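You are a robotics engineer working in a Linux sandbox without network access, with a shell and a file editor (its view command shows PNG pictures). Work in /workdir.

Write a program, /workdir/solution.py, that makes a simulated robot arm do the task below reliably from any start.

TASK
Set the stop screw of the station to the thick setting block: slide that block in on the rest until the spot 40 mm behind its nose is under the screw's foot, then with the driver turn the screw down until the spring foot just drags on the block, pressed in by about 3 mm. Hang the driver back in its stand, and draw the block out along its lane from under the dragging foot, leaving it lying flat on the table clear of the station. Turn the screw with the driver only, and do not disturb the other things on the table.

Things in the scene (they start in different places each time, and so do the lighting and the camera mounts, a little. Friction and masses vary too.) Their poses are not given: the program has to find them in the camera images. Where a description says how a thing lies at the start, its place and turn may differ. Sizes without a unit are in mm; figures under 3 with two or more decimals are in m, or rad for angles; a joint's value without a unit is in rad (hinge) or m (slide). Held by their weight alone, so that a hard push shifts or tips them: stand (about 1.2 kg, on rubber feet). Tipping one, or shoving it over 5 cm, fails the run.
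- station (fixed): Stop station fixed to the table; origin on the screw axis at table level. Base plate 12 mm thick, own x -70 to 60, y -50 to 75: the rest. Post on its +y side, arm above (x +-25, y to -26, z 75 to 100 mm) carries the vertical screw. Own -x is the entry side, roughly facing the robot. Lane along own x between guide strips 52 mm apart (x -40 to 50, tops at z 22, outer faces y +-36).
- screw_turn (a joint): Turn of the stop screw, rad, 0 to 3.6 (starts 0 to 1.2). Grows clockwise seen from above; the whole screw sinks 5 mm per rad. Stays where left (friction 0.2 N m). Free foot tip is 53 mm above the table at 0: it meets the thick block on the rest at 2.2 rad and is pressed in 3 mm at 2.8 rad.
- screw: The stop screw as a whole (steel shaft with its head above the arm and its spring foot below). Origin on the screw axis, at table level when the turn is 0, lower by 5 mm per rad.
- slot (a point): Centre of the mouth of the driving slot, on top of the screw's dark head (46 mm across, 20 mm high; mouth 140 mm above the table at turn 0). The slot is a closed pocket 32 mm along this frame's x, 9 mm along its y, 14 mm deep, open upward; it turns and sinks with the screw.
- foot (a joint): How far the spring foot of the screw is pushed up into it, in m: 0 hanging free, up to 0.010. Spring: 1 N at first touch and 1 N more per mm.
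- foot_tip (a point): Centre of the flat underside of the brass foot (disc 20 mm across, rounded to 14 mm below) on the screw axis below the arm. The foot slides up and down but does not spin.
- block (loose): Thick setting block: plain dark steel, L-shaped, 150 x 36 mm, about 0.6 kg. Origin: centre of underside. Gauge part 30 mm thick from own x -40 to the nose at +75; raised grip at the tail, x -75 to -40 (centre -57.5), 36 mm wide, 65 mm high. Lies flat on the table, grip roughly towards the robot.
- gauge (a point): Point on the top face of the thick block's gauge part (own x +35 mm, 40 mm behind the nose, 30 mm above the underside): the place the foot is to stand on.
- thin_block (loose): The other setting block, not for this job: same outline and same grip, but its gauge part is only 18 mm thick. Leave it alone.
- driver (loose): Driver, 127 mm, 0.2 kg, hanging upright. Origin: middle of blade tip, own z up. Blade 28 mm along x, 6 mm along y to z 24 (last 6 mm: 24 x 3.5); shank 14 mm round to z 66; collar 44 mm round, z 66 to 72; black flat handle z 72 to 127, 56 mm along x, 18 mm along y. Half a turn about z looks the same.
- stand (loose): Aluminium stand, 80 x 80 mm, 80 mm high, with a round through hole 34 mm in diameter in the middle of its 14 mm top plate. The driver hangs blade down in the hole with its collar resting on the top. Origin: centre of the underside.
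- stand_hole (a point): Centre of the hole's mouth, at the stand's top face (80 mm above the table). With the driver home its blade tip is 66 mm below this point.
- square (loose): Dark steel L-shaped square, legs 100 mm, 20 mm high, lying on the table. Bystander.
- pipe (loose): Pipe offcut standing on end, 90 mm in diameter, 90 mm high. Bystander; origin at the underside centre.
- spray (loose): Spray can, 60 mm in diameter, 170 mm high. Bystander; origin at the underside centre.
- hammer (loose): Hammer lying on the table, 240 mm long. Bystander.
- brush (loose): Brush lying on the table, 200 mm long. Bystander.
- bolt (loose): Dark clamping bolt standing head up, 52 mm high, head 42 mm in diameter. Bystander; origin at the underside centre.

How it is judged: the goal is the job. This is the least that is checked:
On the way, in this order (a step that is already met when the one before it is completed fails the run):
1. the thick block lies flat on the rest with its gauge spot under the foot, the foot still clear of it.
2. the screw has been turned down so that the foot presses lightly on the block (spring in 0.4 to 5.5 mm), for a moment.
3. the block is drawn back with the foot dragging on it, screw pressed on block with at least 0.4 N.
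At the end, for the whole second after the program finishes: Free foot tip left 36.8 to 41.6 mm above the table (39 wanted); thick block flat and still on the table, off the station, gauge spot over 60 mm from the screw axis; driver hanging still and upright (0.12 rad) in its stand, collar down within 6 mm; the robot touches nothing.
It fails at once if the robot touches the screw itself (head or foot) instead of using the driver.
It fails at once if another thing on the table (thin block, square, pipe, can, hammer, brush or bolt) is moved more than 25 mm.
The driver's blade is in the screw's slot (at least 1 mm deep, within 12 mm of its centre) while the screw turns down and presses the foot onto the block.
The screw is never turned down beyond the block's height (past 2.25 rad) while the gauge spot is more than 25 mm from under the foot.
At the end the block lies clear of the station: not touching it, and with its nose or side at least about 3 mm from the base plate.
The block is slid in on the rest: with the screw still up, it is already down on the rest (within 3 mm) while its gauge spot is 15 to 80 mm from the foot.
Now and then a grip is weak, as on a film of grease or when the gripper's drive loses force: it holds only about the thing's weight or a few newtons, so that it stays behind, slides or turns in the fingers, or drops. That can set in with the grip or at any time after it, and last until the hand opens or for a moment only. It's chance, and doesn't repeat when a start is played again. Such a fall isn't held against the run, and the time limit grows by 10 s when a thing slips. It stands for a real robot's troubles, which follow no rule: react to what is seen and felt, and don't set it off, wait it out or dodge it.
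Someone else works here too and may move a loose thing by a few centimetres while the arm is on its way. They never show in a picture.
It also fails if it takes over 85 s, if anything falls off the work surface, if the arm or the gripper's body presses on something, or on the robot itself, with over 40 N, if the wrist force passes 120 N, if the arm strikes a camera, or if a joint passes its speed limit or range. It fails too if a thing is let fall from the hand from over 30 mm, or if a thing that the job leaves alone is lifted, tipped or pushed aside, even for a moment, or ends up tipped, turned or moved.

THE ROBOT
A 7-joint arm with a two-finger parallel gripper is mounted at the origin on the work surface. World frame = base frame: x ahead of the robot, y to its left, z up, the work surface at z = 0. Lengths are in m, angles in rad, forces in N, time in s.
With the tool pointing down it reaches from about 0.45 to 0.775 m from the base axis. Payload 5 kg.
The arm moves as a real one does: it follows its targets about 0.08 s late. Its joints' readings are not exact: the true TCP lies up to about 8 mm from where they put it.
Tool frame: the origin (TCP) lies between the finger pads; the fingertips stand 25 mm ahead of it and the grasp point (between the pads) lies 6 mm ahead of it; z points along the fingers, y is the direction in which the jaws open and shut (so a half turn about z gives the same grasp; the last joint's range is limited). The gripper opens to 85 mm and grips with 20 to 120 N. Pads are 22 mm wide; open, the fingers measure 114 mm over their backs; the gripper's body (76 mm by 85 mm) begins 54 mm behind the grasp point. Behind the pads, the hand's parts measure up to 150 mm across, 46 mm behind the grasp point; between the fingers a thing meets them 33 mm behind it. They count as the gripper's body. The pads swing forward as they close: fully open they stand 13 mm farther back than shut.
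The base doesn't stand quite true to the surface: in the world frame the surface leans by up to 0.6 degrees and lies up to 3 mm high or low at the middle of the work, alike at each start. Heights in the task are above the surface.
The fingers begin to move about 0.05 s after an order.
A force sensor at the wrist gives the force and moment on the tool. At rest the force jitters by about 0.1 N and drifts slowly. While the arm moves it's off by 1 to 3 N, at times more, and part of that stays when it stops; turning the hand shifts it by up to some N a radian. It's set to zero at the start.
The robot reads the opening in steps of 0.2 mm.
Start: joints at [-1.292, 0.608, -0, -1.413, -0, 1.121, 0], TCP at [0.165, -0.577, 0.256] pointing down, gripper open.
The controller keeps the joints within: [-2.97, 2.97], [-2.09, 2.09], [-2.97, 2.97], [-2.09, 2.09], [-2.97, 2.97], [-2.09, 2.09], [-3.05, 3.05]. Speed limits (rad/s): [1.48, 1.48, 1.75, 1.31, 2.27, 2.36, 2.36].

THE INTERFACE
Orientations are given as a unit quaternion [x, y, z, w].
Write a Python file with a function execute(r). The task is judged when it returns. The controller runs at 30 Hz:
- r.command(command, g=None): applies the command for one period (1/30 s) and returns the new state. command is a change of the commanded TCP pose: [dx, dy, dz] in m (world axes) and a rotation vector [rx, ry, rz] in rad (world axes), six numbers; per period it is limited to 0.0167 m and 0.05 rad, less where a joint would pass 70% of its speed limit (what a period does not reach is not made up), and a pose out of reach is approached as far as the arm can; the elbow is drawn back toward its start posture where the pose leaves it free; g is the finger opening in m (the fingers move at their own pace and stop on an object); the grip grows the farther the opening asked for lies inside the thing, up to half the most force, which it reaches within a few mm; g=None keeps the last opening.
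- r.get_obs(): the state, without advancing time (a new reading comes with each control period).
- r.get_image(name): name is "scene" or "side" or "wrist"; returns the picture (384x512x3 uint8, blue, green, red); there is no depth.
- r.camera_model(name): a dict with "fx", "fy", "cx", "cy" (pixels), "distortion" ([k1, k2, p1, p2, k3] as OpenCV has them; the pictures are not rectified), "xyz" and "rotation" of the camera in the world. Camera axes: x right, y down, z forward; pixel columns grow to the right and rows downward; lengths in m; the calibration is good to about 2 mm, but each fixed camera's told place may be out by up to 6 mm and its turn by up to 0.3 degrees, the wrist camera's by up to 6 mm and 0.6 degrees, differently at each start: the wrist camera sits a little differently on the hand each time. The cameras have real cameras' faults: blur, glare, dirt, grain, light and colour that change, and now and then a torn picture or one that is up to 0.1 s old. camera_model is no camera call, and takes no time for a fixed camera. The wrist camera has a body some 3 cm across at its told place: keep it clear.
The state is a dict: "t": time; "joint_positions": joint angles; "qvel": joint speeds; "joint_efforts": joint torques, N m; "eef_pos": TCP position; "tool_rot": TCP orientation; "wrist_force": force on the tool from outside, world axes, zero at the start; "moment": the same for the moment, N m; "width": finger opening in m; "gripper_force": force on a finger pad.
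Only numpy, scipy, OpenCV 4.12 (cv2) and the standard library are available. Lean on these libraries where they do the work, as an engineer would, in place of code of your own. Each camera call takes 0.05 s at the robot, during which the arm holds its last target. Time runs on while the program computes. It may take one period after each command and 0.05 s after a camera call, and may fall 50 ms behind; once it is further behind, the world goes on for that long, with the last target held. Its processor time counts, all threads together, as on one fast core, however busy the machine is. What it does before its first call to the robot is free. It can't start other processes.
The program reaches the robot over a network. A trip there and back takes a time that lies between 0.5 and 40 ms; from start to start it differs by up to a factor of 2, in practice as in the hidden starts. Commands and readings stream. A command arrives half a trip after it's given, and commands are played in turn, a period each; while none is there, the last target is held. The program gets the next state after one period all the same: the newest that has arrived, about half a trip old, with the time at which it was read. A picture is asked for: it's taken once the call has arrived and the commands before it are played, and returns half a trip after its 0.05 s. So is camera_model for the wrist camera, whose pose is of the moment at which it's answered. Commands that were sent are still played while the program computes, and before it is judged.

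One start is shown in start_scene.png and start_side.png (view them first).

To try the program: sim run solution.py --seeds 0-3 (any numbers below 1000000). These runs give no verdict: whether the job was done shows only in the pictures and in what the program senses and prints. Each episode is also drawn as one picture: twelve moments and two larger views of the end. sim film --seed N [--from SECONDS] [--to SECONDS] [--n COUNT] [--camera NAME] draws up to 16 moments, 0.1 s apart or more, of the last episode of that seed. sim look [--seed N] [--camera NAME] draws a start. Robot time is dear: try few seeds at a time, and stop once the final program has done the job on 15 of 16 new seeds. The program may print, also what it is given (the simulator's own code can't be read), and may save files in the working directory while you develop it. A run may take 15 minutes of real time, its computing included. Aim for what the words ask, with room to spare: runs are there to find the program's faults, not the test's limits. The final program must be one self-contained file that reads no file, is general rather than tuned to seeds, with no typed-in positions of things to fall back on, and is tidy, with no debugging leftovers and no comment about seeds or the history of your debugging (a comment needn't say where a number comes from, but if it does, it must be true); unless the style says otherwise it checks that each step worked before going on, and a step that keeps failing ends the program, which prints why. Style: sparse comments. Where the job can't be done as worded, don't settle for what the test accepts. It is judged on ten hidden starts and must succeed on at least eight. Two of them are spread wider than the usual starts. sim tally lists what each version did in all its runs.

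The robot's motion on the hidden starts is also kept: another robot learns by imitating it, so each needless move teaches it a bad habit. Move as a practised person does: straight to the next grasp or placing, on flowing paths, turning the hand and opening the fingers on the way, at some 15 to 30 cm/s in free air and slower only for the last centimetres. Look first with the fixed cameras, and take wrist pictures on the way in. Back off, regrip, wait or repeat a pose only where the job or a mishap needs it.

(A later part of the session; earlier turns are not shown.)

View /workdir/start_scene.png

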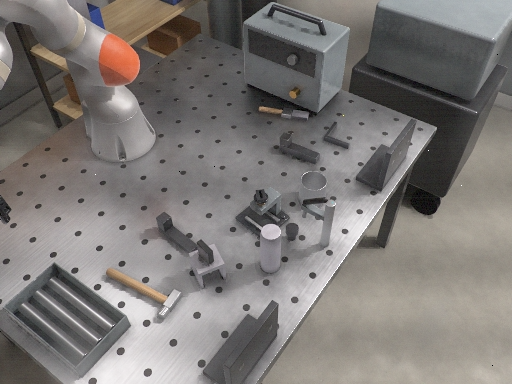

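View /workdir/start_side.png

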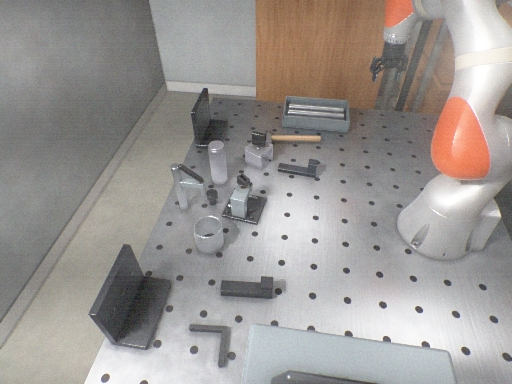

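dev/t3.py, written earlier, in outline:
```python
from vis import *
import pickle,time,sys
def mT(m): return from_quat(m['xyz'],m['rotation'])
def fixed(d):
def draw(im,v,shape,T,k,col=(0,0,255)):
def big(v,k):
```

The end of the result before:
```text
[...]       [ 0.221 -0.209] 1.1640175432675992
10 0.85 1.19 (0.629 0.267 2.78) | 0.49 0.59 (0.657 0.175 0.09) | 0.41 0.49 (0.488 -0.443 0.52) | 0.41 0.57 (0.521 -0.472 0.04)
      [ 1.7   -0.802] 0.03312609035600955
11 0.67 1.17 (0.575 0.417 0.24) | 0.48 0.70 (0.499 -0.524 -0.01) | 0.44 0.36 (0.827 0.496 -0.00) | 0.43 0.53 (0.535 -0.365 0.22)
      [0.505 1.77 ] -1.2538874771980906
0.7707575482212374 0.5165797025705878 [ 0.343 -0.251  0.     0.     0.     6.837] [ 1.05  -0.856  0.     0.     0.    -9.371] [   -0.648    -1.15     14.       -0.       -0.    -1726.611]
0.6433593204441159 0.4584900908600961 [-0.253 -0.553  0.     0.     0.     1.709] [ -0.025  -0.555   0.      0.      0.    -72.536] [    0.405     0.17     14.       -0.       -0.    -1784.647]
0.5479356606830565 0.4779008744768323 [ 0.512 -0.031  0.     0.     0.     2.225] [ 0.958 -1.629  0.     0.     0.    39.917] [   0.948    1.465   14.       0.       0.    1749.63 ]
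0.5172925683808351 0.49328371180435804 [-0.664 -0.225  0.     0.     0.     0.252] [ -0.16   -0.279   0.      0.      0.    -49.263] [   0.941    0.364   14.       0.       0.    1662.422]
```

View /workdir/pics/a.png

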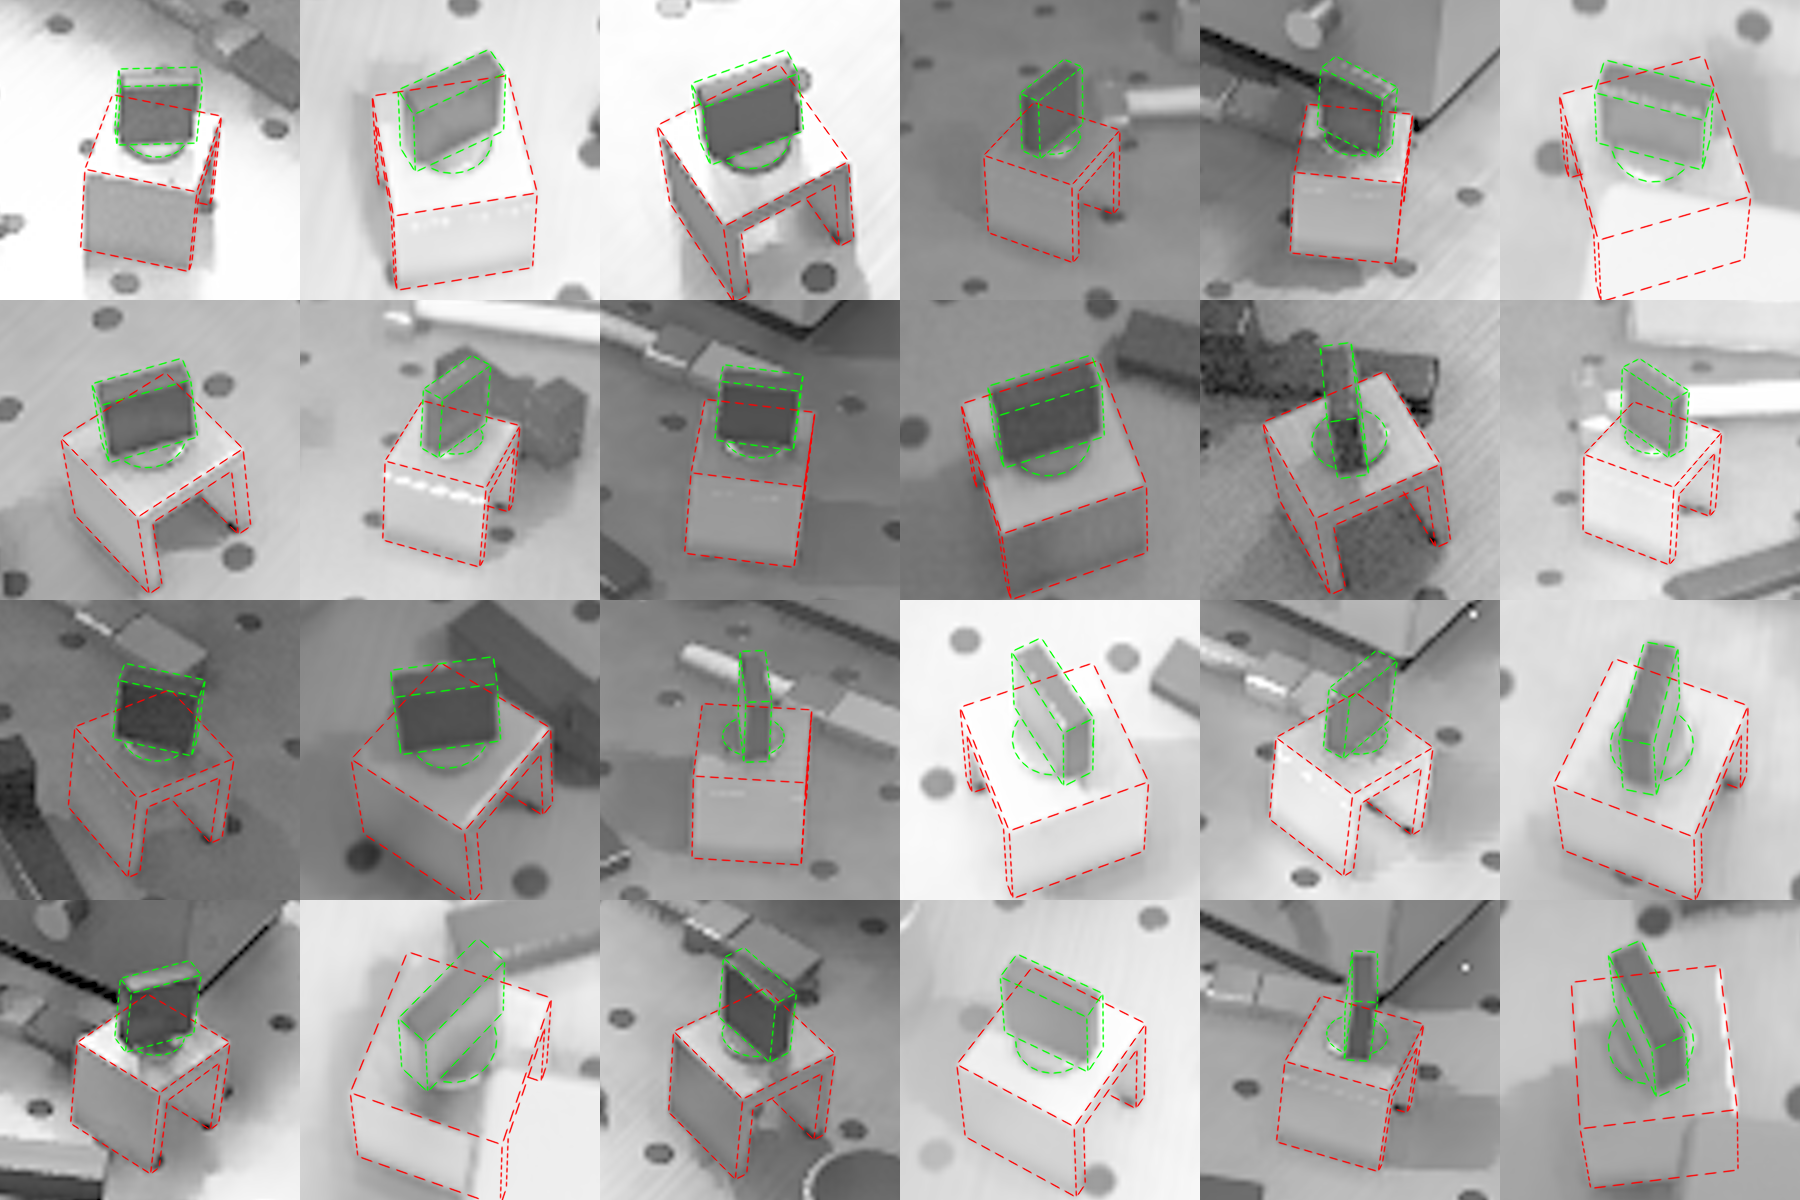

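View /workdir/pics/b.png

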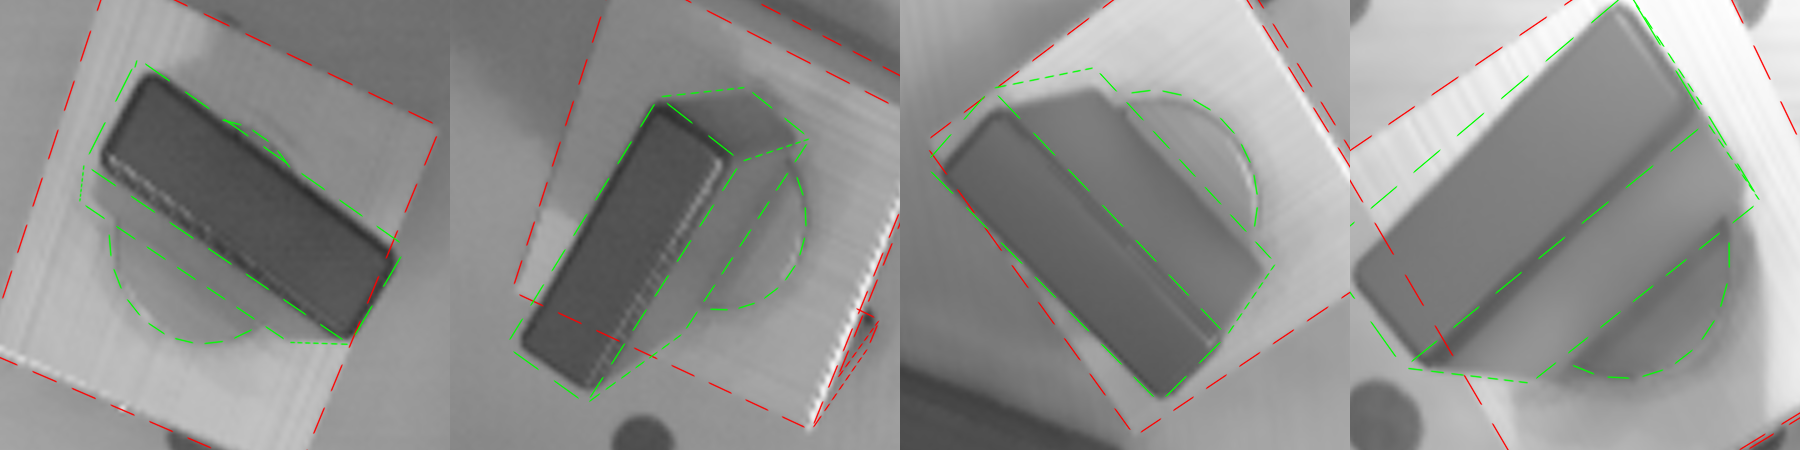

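```bash
cd /workdir/dev; cat > t6.py <<'E'
from t3 import *
import itertools
cases=[]
for s,ii,h in ((1,(3,4),(.643,-.285,1.03)),(7,(14,15),(.525,.316,2.21))):
    d=pickle.load(open(f'../data/e{s}.pkl','rb'))
    vs=[]
    for i in ii:
        tag,im,m,a,b,c=d['shots'][i]
        v=View(im,m,mT(m)); locate(v,G,.025); vs.append(v)
    cases.append((vs,flat(*h,.014)))
out=[]
for a,b,z in itertools.product((25.5,26,26.5,27,27.5,28),(7.5,8,8.5,9),(124,125,126,127)):
    sh=Shape([(-a,a,-b,b,72,z)],rings=[(21.5,72)],step=8)
    r=[fit_edges(sh,H,[v],widths=(3,2,1,.7)) for vs,H in cases for v in vs]
    out.append((np.mean([x[1] for x in r]),a,b,z,np.array([np.r_[x[0][:2,3]*1000,yaw_of(x[0])] for x in r]).ravel()))
for o in sorted(out,key=lambda o:-o[0])[:6]: print(o)
tiles=[]
for s in range(12):
    d=pickle.load(open(f'../data/s{s}.pkl','rb')); m=d['wrist_m']; o=d['obs']
    v=View(np.mean(d['wrist'][:1],0),m,inv(from_quat(o['eef_pos'],o['tool_rot']))@mT(m))
    F=Shape([(-11,11,42.6,49,-25.5,12),(-11,11,-49,-42.6,-25.5,12)],step=6)
    im=big(v,6); draw(im,v,F,np.eye(4),6)
    tiles.append(np.hstack([im[210*6:280*6,150*6:205*6],im[210*6:280*6,300*6:355*6]]))
cv2.imwrite('../pics/a.png',np.vstack([np.hstack(tiles[i:i+3]) for i in range(0,12,3)]))
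print(v.T)
E
python3 t6.py
```

View /workdir/pics/a.png

```text
(np.float64(0.6718375444373206), 26.5, 8.5, 125, array([ 643.562, -284.014,    1.02 ,  643.493, -284.446,    1.011,  525.168,  316.048,    2.25 ,  525.223,  314.808,    2.24 ]))
(np.float64(0.6653788399648435), 26.5, 8.5, 124, array([ 643.518, -284.379,    1.021,  643.853, -284.292,    1.013,  524.978,  315.818,    2.246,  525.404,  315.003,    2.242]))
(np.float64(0.6528238578252167), 27, 8.5, 125, array([ 643.341, -284.566,    1.028,  643.182, -284.584,    0.998,  524.781,  315.912,    2.271,  525.071,  315.148,    2.232]))
(np.float64(0.6481817926414646), 27, 8.5, 124, array([ 643.342, -284.816,    1.028,  643.488, -284.482,    0.998,  524.656,  315.91 ,    2.255,  525.279,  315.283,    2.235]))
(np.float64(0.6476037811322818), 26, 8.5, 125, array([ 643.524, -283.974,    1.016,  643.61 , -284.566,    1.022,  525.382,  316.1  ,    2.237,  525.333,  314.509,    2.247]))
(np.float64(0.6429285212333998), 27, 7.5, 127, array([ 642.352, -283.854,    1.032,  644.042, -284.322,    1.016,  525.257,  316.16 ,    2.249,  525.066,  315.414,    2.244]))
[[ 0.001 -0.961 -0.275  0.07 ]
 [ 1.     0.001  0.001 -0.007]
 [-0.001 -0.275  0.961 -0.117]
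 [ 0.     0.     0.     1.   ]]
```

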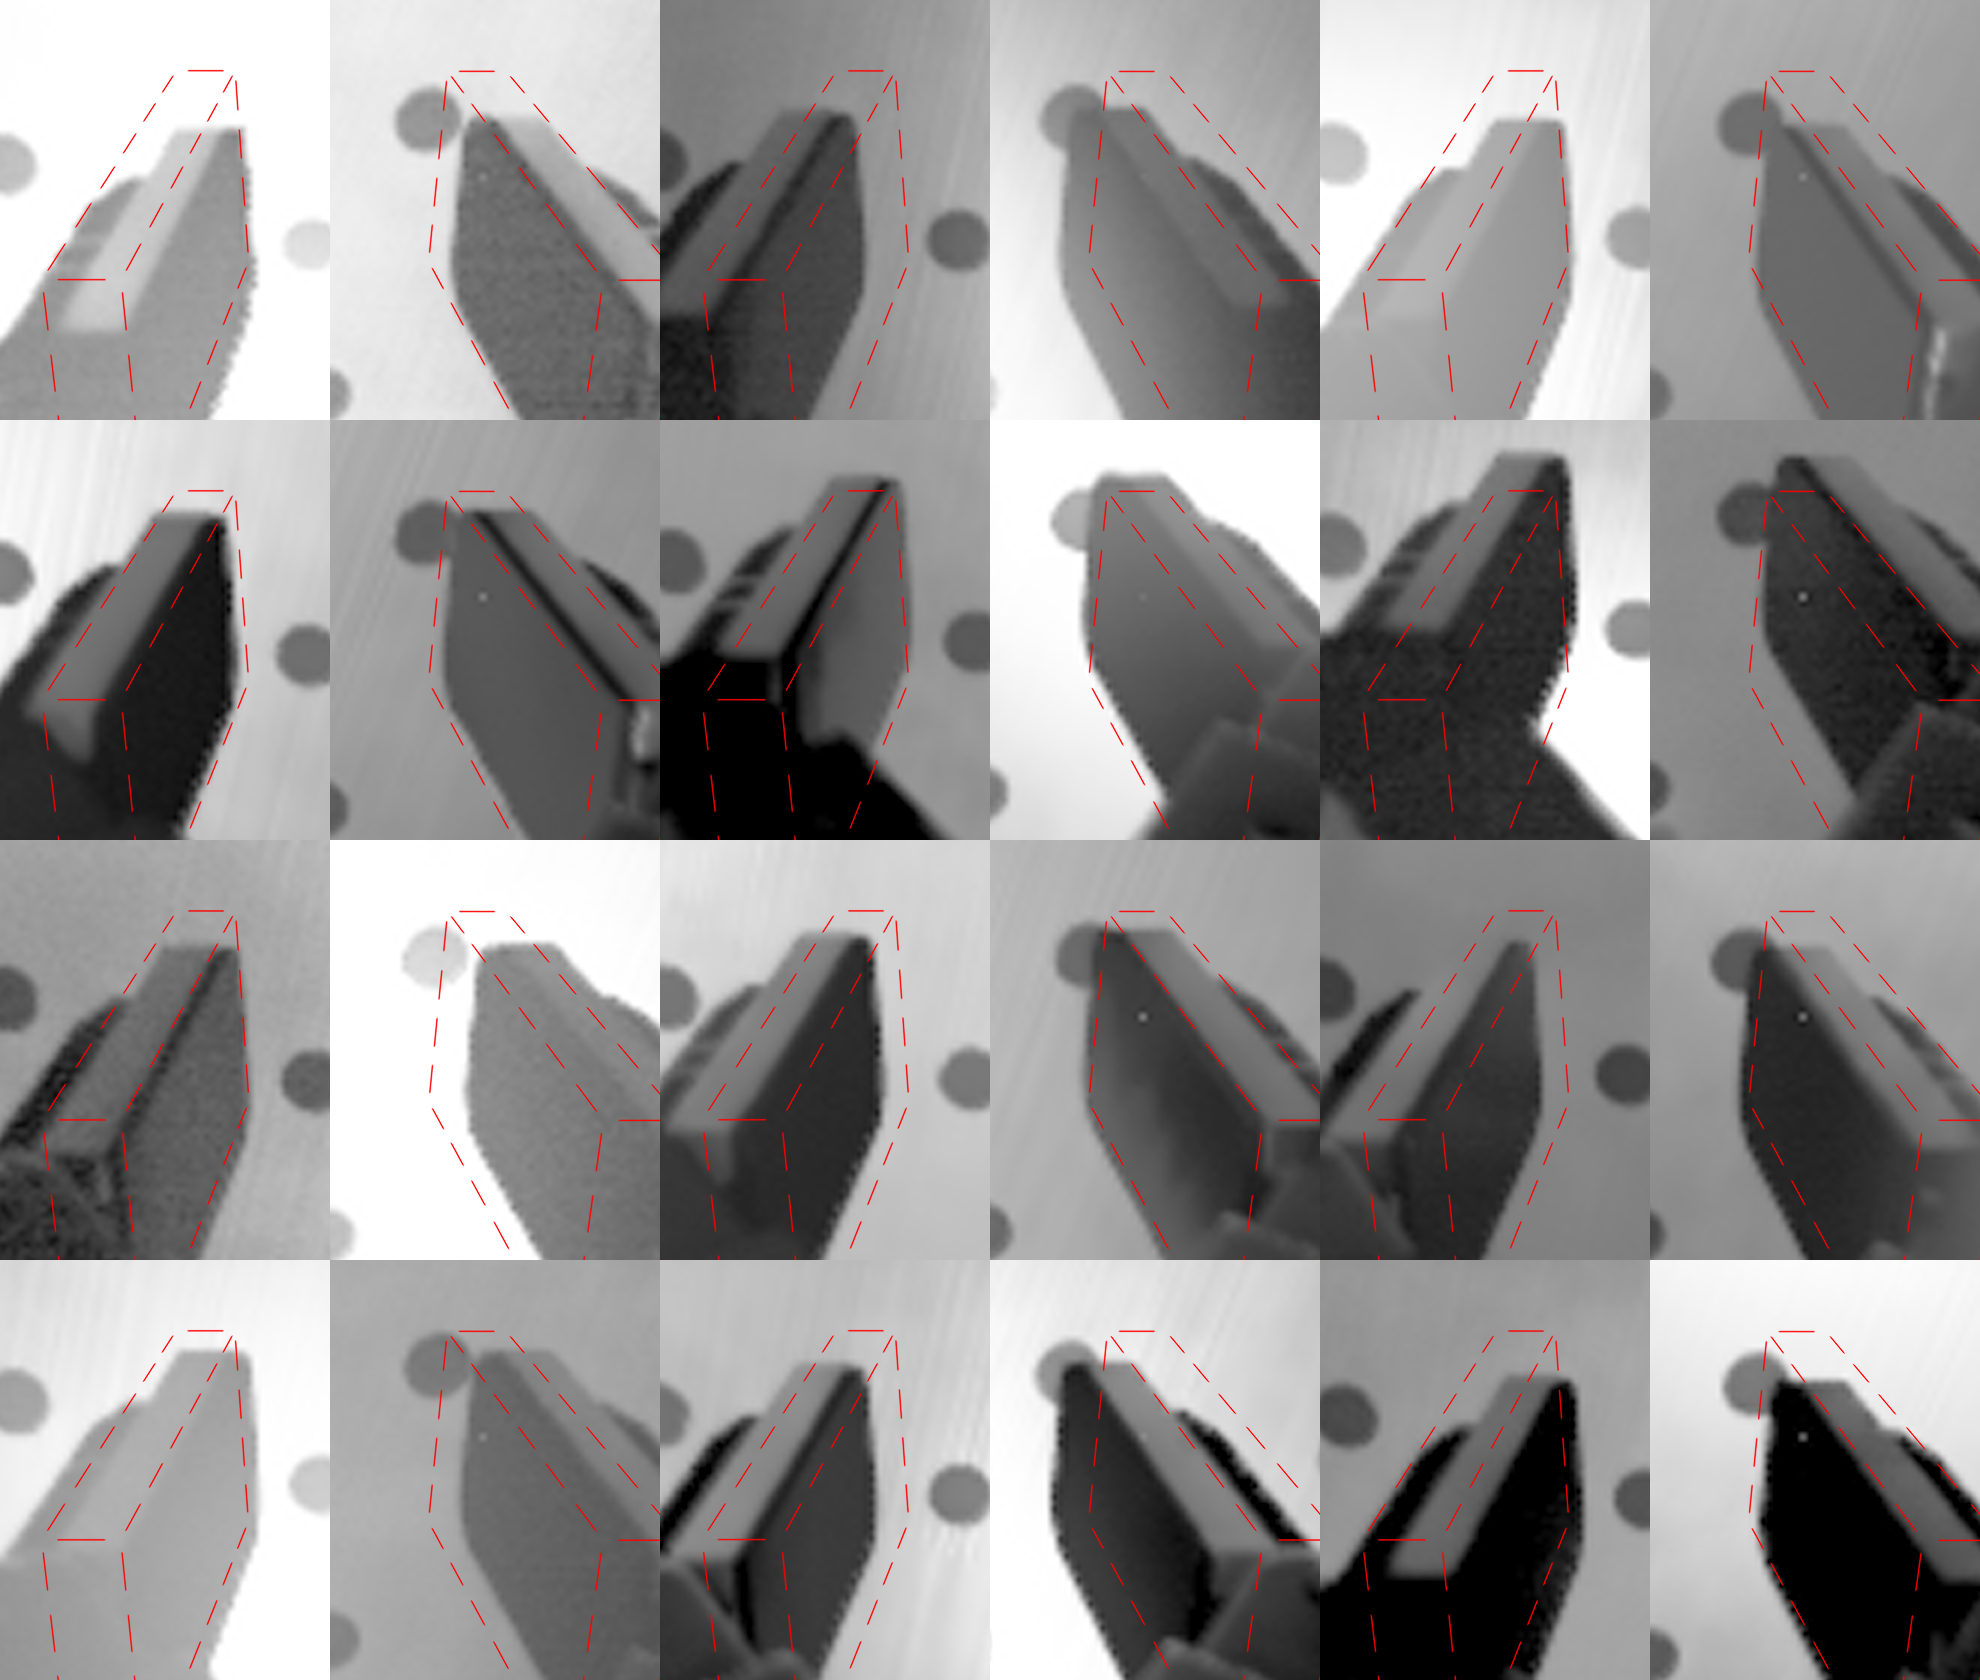

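```bash
cd /workdir/dev; cat > t7.py <<'E'
from t3 import *
import itertools
np.set_printoptions(precision=2)
def fitp(F,v):
    fr=np.eye(6)[[0,1,2,5]]
    T=max((fit_edges(F,pose((x,y,0)),[v],np.eye(6)[:2],widths=(2,)) for x in np.arange(-.008,.0081,.004) for y in np.arange(-.008,.0081,.004)),key=lambda f:f[1])[0]
    return fit_edges(F,T,[v],fr,widths=(2,1.2,.8,.8))
for (a,b,c) in ((11,42.7,50.2),(10.5,42.7,50.2),(10.5,43,50.5),(10.5,42.7,49.5)):
  F=Shape([(-a,a,b,c,-25.5,12),(-a,a,-c,-b,-25.5,12)],hiders=[(-20,20,-70,70,-60,-21)],step=6)
  R=[]
  for s in range(12):
    d=pickle.load(open(f'../data/s{s}.pkl','rb')); m=d['wrist_m']; o=d['obs']
    for k in (0,1):
        v=View(d['wrist'][k],m,inv(from_quat(o['eef_pos'],o['tool_rot']))@mT(m))
        t=time.time();T,q,I=fitp(F,v);R.append(np.r_[untwist(T)[[0,1,2,5]]*1000,q])
    if a==10.5 and c==50.2: print(s,R[-2],R[-1],time.time()-t)
  print(a,b,c,np.mean(R,0))
F=Shape([(-10.5,10.5,42.7,50.2,-25.5,12),(-10.5,10.5,-50.2,-42.7,-25.5,12)],hiders=[(-20,20,-70,70,-60,-21)],step=6)
X0=v.T
for s,he in ((1,[2.14,3.79,-0.26,1.23,2.53,-3.42]),(7,[-0.53,2.23,-0.34,4.84,-2.3,-2.61])):
    he=np.array(he)/1000
    X=pose(he[:3])@X0@pose((0,0,0),he[3:])
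    d=pickle.load(open(f'../data/e{s}.pkl','rb'))
    for i in (1,3,4,6,11,13,14,15):
        v=View(d['shots'][i][1],m,X); T,q,I=fitp(F,v); print(s,untwist(T)*1000,q)
E
python3 t7.py
```

```text
11 42.7 50.2 [-3.84 -0.64 -0.23 -7.17  0.6 ]
0 [ -7.05  -0.16   3.14 -13.33   0.55] [ -7.04  -0.13   3.05 -12.04   0.56] 0.012198448181152344
1 [-2.48 -4.28 -2.18 -4.96  0.66] [-2.59 -4.31 -2.07 -5.3   0.7 ] 0.012254714965820312
2 [-4.76  0.81 -0.37  2.51  0.63] [-4.76  0.8  -0.34  2.25  0.63] 0.012436389923095703
3 [ 0.51  0.12 -4.75 -8.12  0.67] [ 0.5   0.13 -4.69 -8.    0.67] 0.012234687805175781
4 [ 1.09 -0.64  2.08 -9.57  0.7 ] [ 1.1  -0.65  2.06 -9.6   0.71] 0.011960268020629883
5 [ 3.96  1.3   1.18 -1.5   0.68] [ 3.94  1.32  1.17 -0.79  0.73] 0.012476682662963867
6 [-3.39 -0.19  0.21  2.98  0.58] [-3.41 -0.15  0.18  3.26  0.58] 0.012290716171264648
7 [-3.46 -3.99  3.52 -1.81  0.58] [-3.47 -4.    3.53 -1.8   0.57] 0.01236271858215332
8 [-9.54 -2.2  -1.99 -7.18  0.58] [-9.56 -2.18 -1.92 -5.43  0.58] 0.012206554412841797
9 [-0.28  2.37 -2.68 -1.97  0.58] [-0.28  2.38 -2.74 -1.41  0.57] 0.012517929077148438
10 [-3.71 -3.97  1.32 -5.58  0.65] [-3.71 -3.97  1.33 -6.27  0.65] 0.012528419494628906
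11 [-5.07  1.47  0.42  0.01  0.57] [-5.07  1.47  0.42 -0.3   0.57] 0.012604951858520508
10.5 42.7 50.2 [-2.86 -0.78 -0.01 -3.91  0.62]
10.5 43 50.5 [-2.72 -0.59  0.24 -8.57  0.61]
10.5 42.7 49.5 [-2.86 -0.97  0.35 -2.07  0.56]
1 [-0.27  0.13 -2.26  0.    0.   -9.72] 0.573655027439096
1 [ -0.24   0.19  -2.24   0.     0.   -10.3 ] 0.6357490666351452
1 [  0.08  -0.13  -2.04   0.     0.   -15.31] 0.6344478438433981
1 [ -0.13   0.12  -2.49   0.     0.   -13.48] 0.6339730117201137
1 [-0.39 -0.   -1.67  0.    0.   -3.95] 0.6544826700175337
1 [-0.38  0.15 -1.62  0.    0.   -7.23] 0.7058321515704634
1 [-0.09 -0.05 -1.96  0.    0.   -5.51] 0.6156971996565896
1 [-0.43  0.2  -1.53  0.    0.   -7.29] 0.7037063120734943
7 [ -0.21  -0.03  -2.79   0.     0.   -13.71] 0.5442960039410271
7 [ -0.35  -0.14  -2.67   0.     0.   -10.78] 0.5481710328213311
7 [ -0.25   0.11  -2.6    0.     0.   -10.66] 0.6246586553117282
7 [ -0.39  -0.17  -2.6    0.     0.   -10.81] 0.5364006036138619
7 [ -7.78   0.27  -1.06   0.     0.   -39.39] 0.5971798410153996
7 [ 0.17  0.01 -1.53  0.    0.   12.12] 0.6014218515585711
7 [ 1.6   0.51 -0.3   0.    0.   -0.71] 0.57254940215118
7 [ -8.23   0.19  -1.19   0.     0.   -33.64] 0.5554504316810394
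```

```bash
cd /workdir/dev; cat >> vis.py <<'E'


def find_pads(view, opening):
    """How far the open pads stand from where a view placed in the tool frame expects them."""
    inner, outer, side, tip = opening / 2, opening / 2 + 7.5 * MM, 10.5 * MM, 12 * MM
    outline = [((side, outer, tip - 8 * MM), (side, outer, tip)), ((side, outer, tip), (side, inner, tip)),
               ((side, inner, tip), (-side, inner, tip)), ((-side, inner, tip), (-side, inner, tip - 14 * MM))]
    points, normals = [], []
    for sign in (1, -1):
        for a, b in np.array(outline) * [1, sign, 1]:
            run = view.project(b) - view.project(a)
            points += list(a + np.linspace(0.15, 0.85, 6)[:, None] * (b - a))
            normals += [sign * np.array([-run[1], run[0]]) / norm(run)] * 6
    slope = np.dstack([cv2.Sobel(view.log, -1, 1, 0, scale=0.125), cv2.Sobel(view.log, -1, 0, 1, scale=0.125)])
    shift = np.zeros(3)
    for step, n in ((1.0 * MM, 9), (0.25 * MM, 4)):
        tries = shift + np.mgrid[-n:n + 1, -n:n + 1, -n:n + 1].reshape(3, -1).T * step
        rise = (sample(slope, view.project(tries[:, None] + points)) * normals).sum(2)
        score = (rise / (np.abs(rise) + 0.15)).mean(1)
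        shift = tries[score.argmax()]
    return shift, score.max()
E
cat > t7.py <<'E'
from t3 import *
np.set_printoptions(precision=2)
R=[]
for s in range(12):
    d=pickle.load(open(f'../data/s{s}.pkl','rb')); m=d['wrist_m']; o=d['obs']
    for k in (0,1):
        v=View(d['wrist'][k],m,inv(from_quat(o['eef_pos'],o['tool_rot']))@mT(m))
        t=time.time();T,q=find_pads(v,o['width']);R.append(np.r_[T*1000,q])
    print(s,R[-2],R[-1],time.time()-t)
print(np.mean(R,0))
X0=v.T
for s,he in ((1,[2.14,3.79,-0.26,1.23,2.53,-3.42]),(7,[-0.53,2.23,-0.34,4.84,-2.3,-2.61])):
    he=np.array(he)/1000
    X=pose(he[:3])@X0@pose((0,0,0),he[3:])
    d=pickle.load(open(f'../data/e{s}.pkl','rb'))
    for i in (1,3,4,6,11,13,14,15):
        v=View(d['shots'][i][1],m,X); T,q=find_pads(v,d['shots'][i][3]['width']); print(s,T*1000,q)
E
python3 t7.py
```

```text
0 [-3.5   1.75 -3.5   0.5 ] [-3.5   1.75 -3.5   0.5 ] 0.023004770278930664
1 [-2.5  -4.   -2.75  0.58] [-2.5  -4.   -2.5   0.58] 0.026860713958740234
2 [-4.75  0.75 -1.    0.53] [-4.75  0.75 -1.    0.53] 0.028184890747070312
3 [ 0.25  0.   -4.5   0.66] [ 0.25  0.   -4.5   0.66] 0.027417659759521484
4 [0.75 0.   3.   0.62] [0.75 0.   3.   0.62] 0.023530960083007812
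5 [4.   1.25 1.25 0.64] [4.   1.25 1.25 0.64] 0.022757768630981445
6 [-0.25  1.75 -6.25  0.62] [-0.25  1.75 -6.25  0.61] 0.023862600326538086
7 [-0.25 -1.75 -3.    0.63] [-0.25 -1.75 -3.    0.63] 0.02568340301513672
8 [-1.75 -2.25 -3.    0.5 ] [-1.75 -2.25 -3.    0.5 ] 0.02314162254333496
9 [ 0.    2.25 -3.25  0.52] [-0.25  2.25 -3.    0.52] 0.024692535400390625
10 [-3.75 -3.75  1.    0.67] [-3.75 -3.75  1.    0.67] 0.027996063232421875
11 [-4.75  1.5   0.    0.73] [-4.75  1.5   0.    0.73] 0.02888011932373047
[-1.39 -0.21 -1.81  0.6 ]
1 [-0.25  0.25 -2.5 ] 0.5242088092895033
1 [-0.25  0.25 -2.5 ] 0.500451544980154
1 [-0.25  0.25 -2.75] 0.5401493594229675
1 [-1.    0.   -1.75] 0.4527519133110271
1 [-0.25  0.25 -2.  ] 0.5281390793478739
1 [ 0.   0.  -2.5] 0.50623656750653
1 [-0.25  0.25 -2.  ] 0.48816205708660404
1 [-0.25  0.25 -2.5 ] 0.5608146056557187
7 [-0.75  0.   -2.5 ] 0.4617932090270953
7 [-0.25  0.25 -3.  ] 0.48099338934880875
7 [ 0.    0.25 -3.  ] 0.5741129251713541
7 [-0.5  0.  -2.5] 0.5110823662038609
7 [-0.25  0.25 -2.75] 0.5760978756273595
7 [ 1.25 -0.5  -3.25] 0.4801737015559486
7 [-1.5   0.25 -1.25] 0.4015154279269148
7 [-0.5   0.   -2.25] 0.5407969654863871
```

```bash
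cd /workdir/dev; cat > t8.py <<'E'
from t3 import *
CAN=Shape([],hiders=[(-20,20,-20,20,0,169)],rings=[(30,170),(30,0)])
PIPE=Shape([],hiders=[(-30,30,-30,30,0,70)],rings=[(45,90),(40,90),(45,0)])
for s in range(12):
    d=pickle.load(open(f'../data/s{s}.pkl','rb')); vs=fixed(d); o=[]
    for sh in CAN,PIPE:
        a,ya,xy=sweep(sh,vs,np.array([.7,0]),(.2,.5),[0],.003)
        o+=[(xy[ij].round(3),a[ij].round(2)) for ij in peaks(a,2,8)]
    print(s,*o)
d=pickle.load(open(f'../data/s3.pkl','rb')); vs=fixed(d)
def back(v,uv,z):
    r=v.T[:3,:3]@inv(v.K)@np.r_[uv,1]; return v.T[:3,3]+r*(z-v.T[2,3])/r[2]
print([back(vs[0],uv,0) for uv in ((253,85),(323,116),(349,86))])
for z in (.2,.25,.3): print(z,[back(vs[0],uv,z) for uv in ((251,22),(327,49))],back(vs[1],(237,326),z))
for z in (.2,.22,.25): print('press',back(vs[0],(334,203),z),back(vs[1],(169,168),z))
E
python3 t8.py
```

```text
0 (array([ 0.775, -0.18 ]), np.float32(0.51)) (array([0.802, 0.102]), np.float32(0.26)) (array([0.778, 0.159]), np.float32(0.48)) (array([0.577, 0.273]), np.float32(0.26))
1 (array([ 0.808, -0.132]), np.float32(0.38)) (array([ 0.577, -0.006]), np.float32(0.24)) (array([0.763, 0.195]), np.float32(0.41)) (array([ 0.649, -0.27 ]), np.float32(0.22))
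2 (array([ 0.781, -0.153]), np.float32(0.41)) (array([0.613, 0.204]), np.float32(0.25)) (array([0.886, 0.123]), np.float32(0.47)) (array([0.529, 0.432]), np.float32(0.24))
3 (array([ 0.76 , -0.156]), np.float32(0.42)) (array([0.67 , 0.006]), np.float32(0.25)) (array([0.79 , 0.123]), np.float32(0.36)) (array([ 0.529, -0.198]), np.float32(0.28))
4 (array([ 0.709, -0.135]), np.float32(0.51)) (array([ 0.631, -0.033]), np.float32(0.27)) (array([0.598, 0.348]), np.float32(0.32)) (array([0.796, 0.192]), np.float32(0.32))
5 (array([ 0.76 , -0.126]), np.float32(0.48)) (array([0.613, 0.   ]), np.float32(0.28)) (array([0.802, 0.204]), np.float32(0.47)) (array([0.574, 0.048]), np.float32(0.22))
6 (array([ 0.736, -0.189]), np.float32(0.36)) (array([0.667, 0.213]), np.float32(0.25)) (array([0.811, 0.108]), np.float32(0.28)) (array([0.574, 0.252]), np.float32(0.22))
7 (array([ 0.736, -0.126]), np.float32(0.43)) (array([ 0.661, -0.012]), np.float32(0.25)) (array([0.733, 0.147]), np.float32(0.41)) (array([0.883, 0.279]), np.float32(0.21))
8 (array([ 0.787, -0.135]), np.float32(0.37)) (array([0.67 , 0.054]), np.float32(0.23)) (array([0.799, 0.162]), np.float32(0.33)) (array([0.628, 0.099]), np.float32(0.2))
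9 (array([ 0.724, -0.138]), np.float32(0.47)) (array([0.565, 0.33 ]), np.float32(0.24)) (array([0.766, 0.159]), np.float32(0.47)) (array([0.586, 0.441]), np.float32(0.22))
10 (array([ 0.757, -0.174]), np.float32(0.42)) (array([ 0.718, -0.006]), np.float32(0.23)) (array([0.772, 0.177]), np.float32(0.38)) (array([0.643, 0.267]), np.float32(0.2))
11 (array([ 0.814, -0.204]), np.float32(0.43)) (array([0.64 , 0.135]), np.float32(0.22)) (array([0.751, 0.174]), np.float32(0.35)) (array([0.778, 0.096]), np.float32(0.23))
[array([0.169, 0.565, 0.   ]), array([0.522, 0.565, 0.   ]), array([0.506, 0.805, 0.   ])]
0.2 [array([0.06 , 0.698, 0.2  ]), array([0.43 , 0.709, 0.2  ])] [0.541 0.5   0.2  ]
0.25 [array([0.115, 0.626, 0.25 ]), array([0.467, 0.637, 0.25 ])] [0.535 0.523 0.25 ]
0.3 [array([0.17 , 0.554, 0.3  ]), array([0.505, 0.564, 0.3  ])] [0.529 0.546 0.3  ]
press [0.866 0.027 0.2  ] [0.86  0.029 0.2  ]
press [0.873 0.01  0.22 ] [0.849 0.051 0.22 ]
press [ 0.883 -0.014  0.25 ] [0.831 0.085 0.25 ]
```

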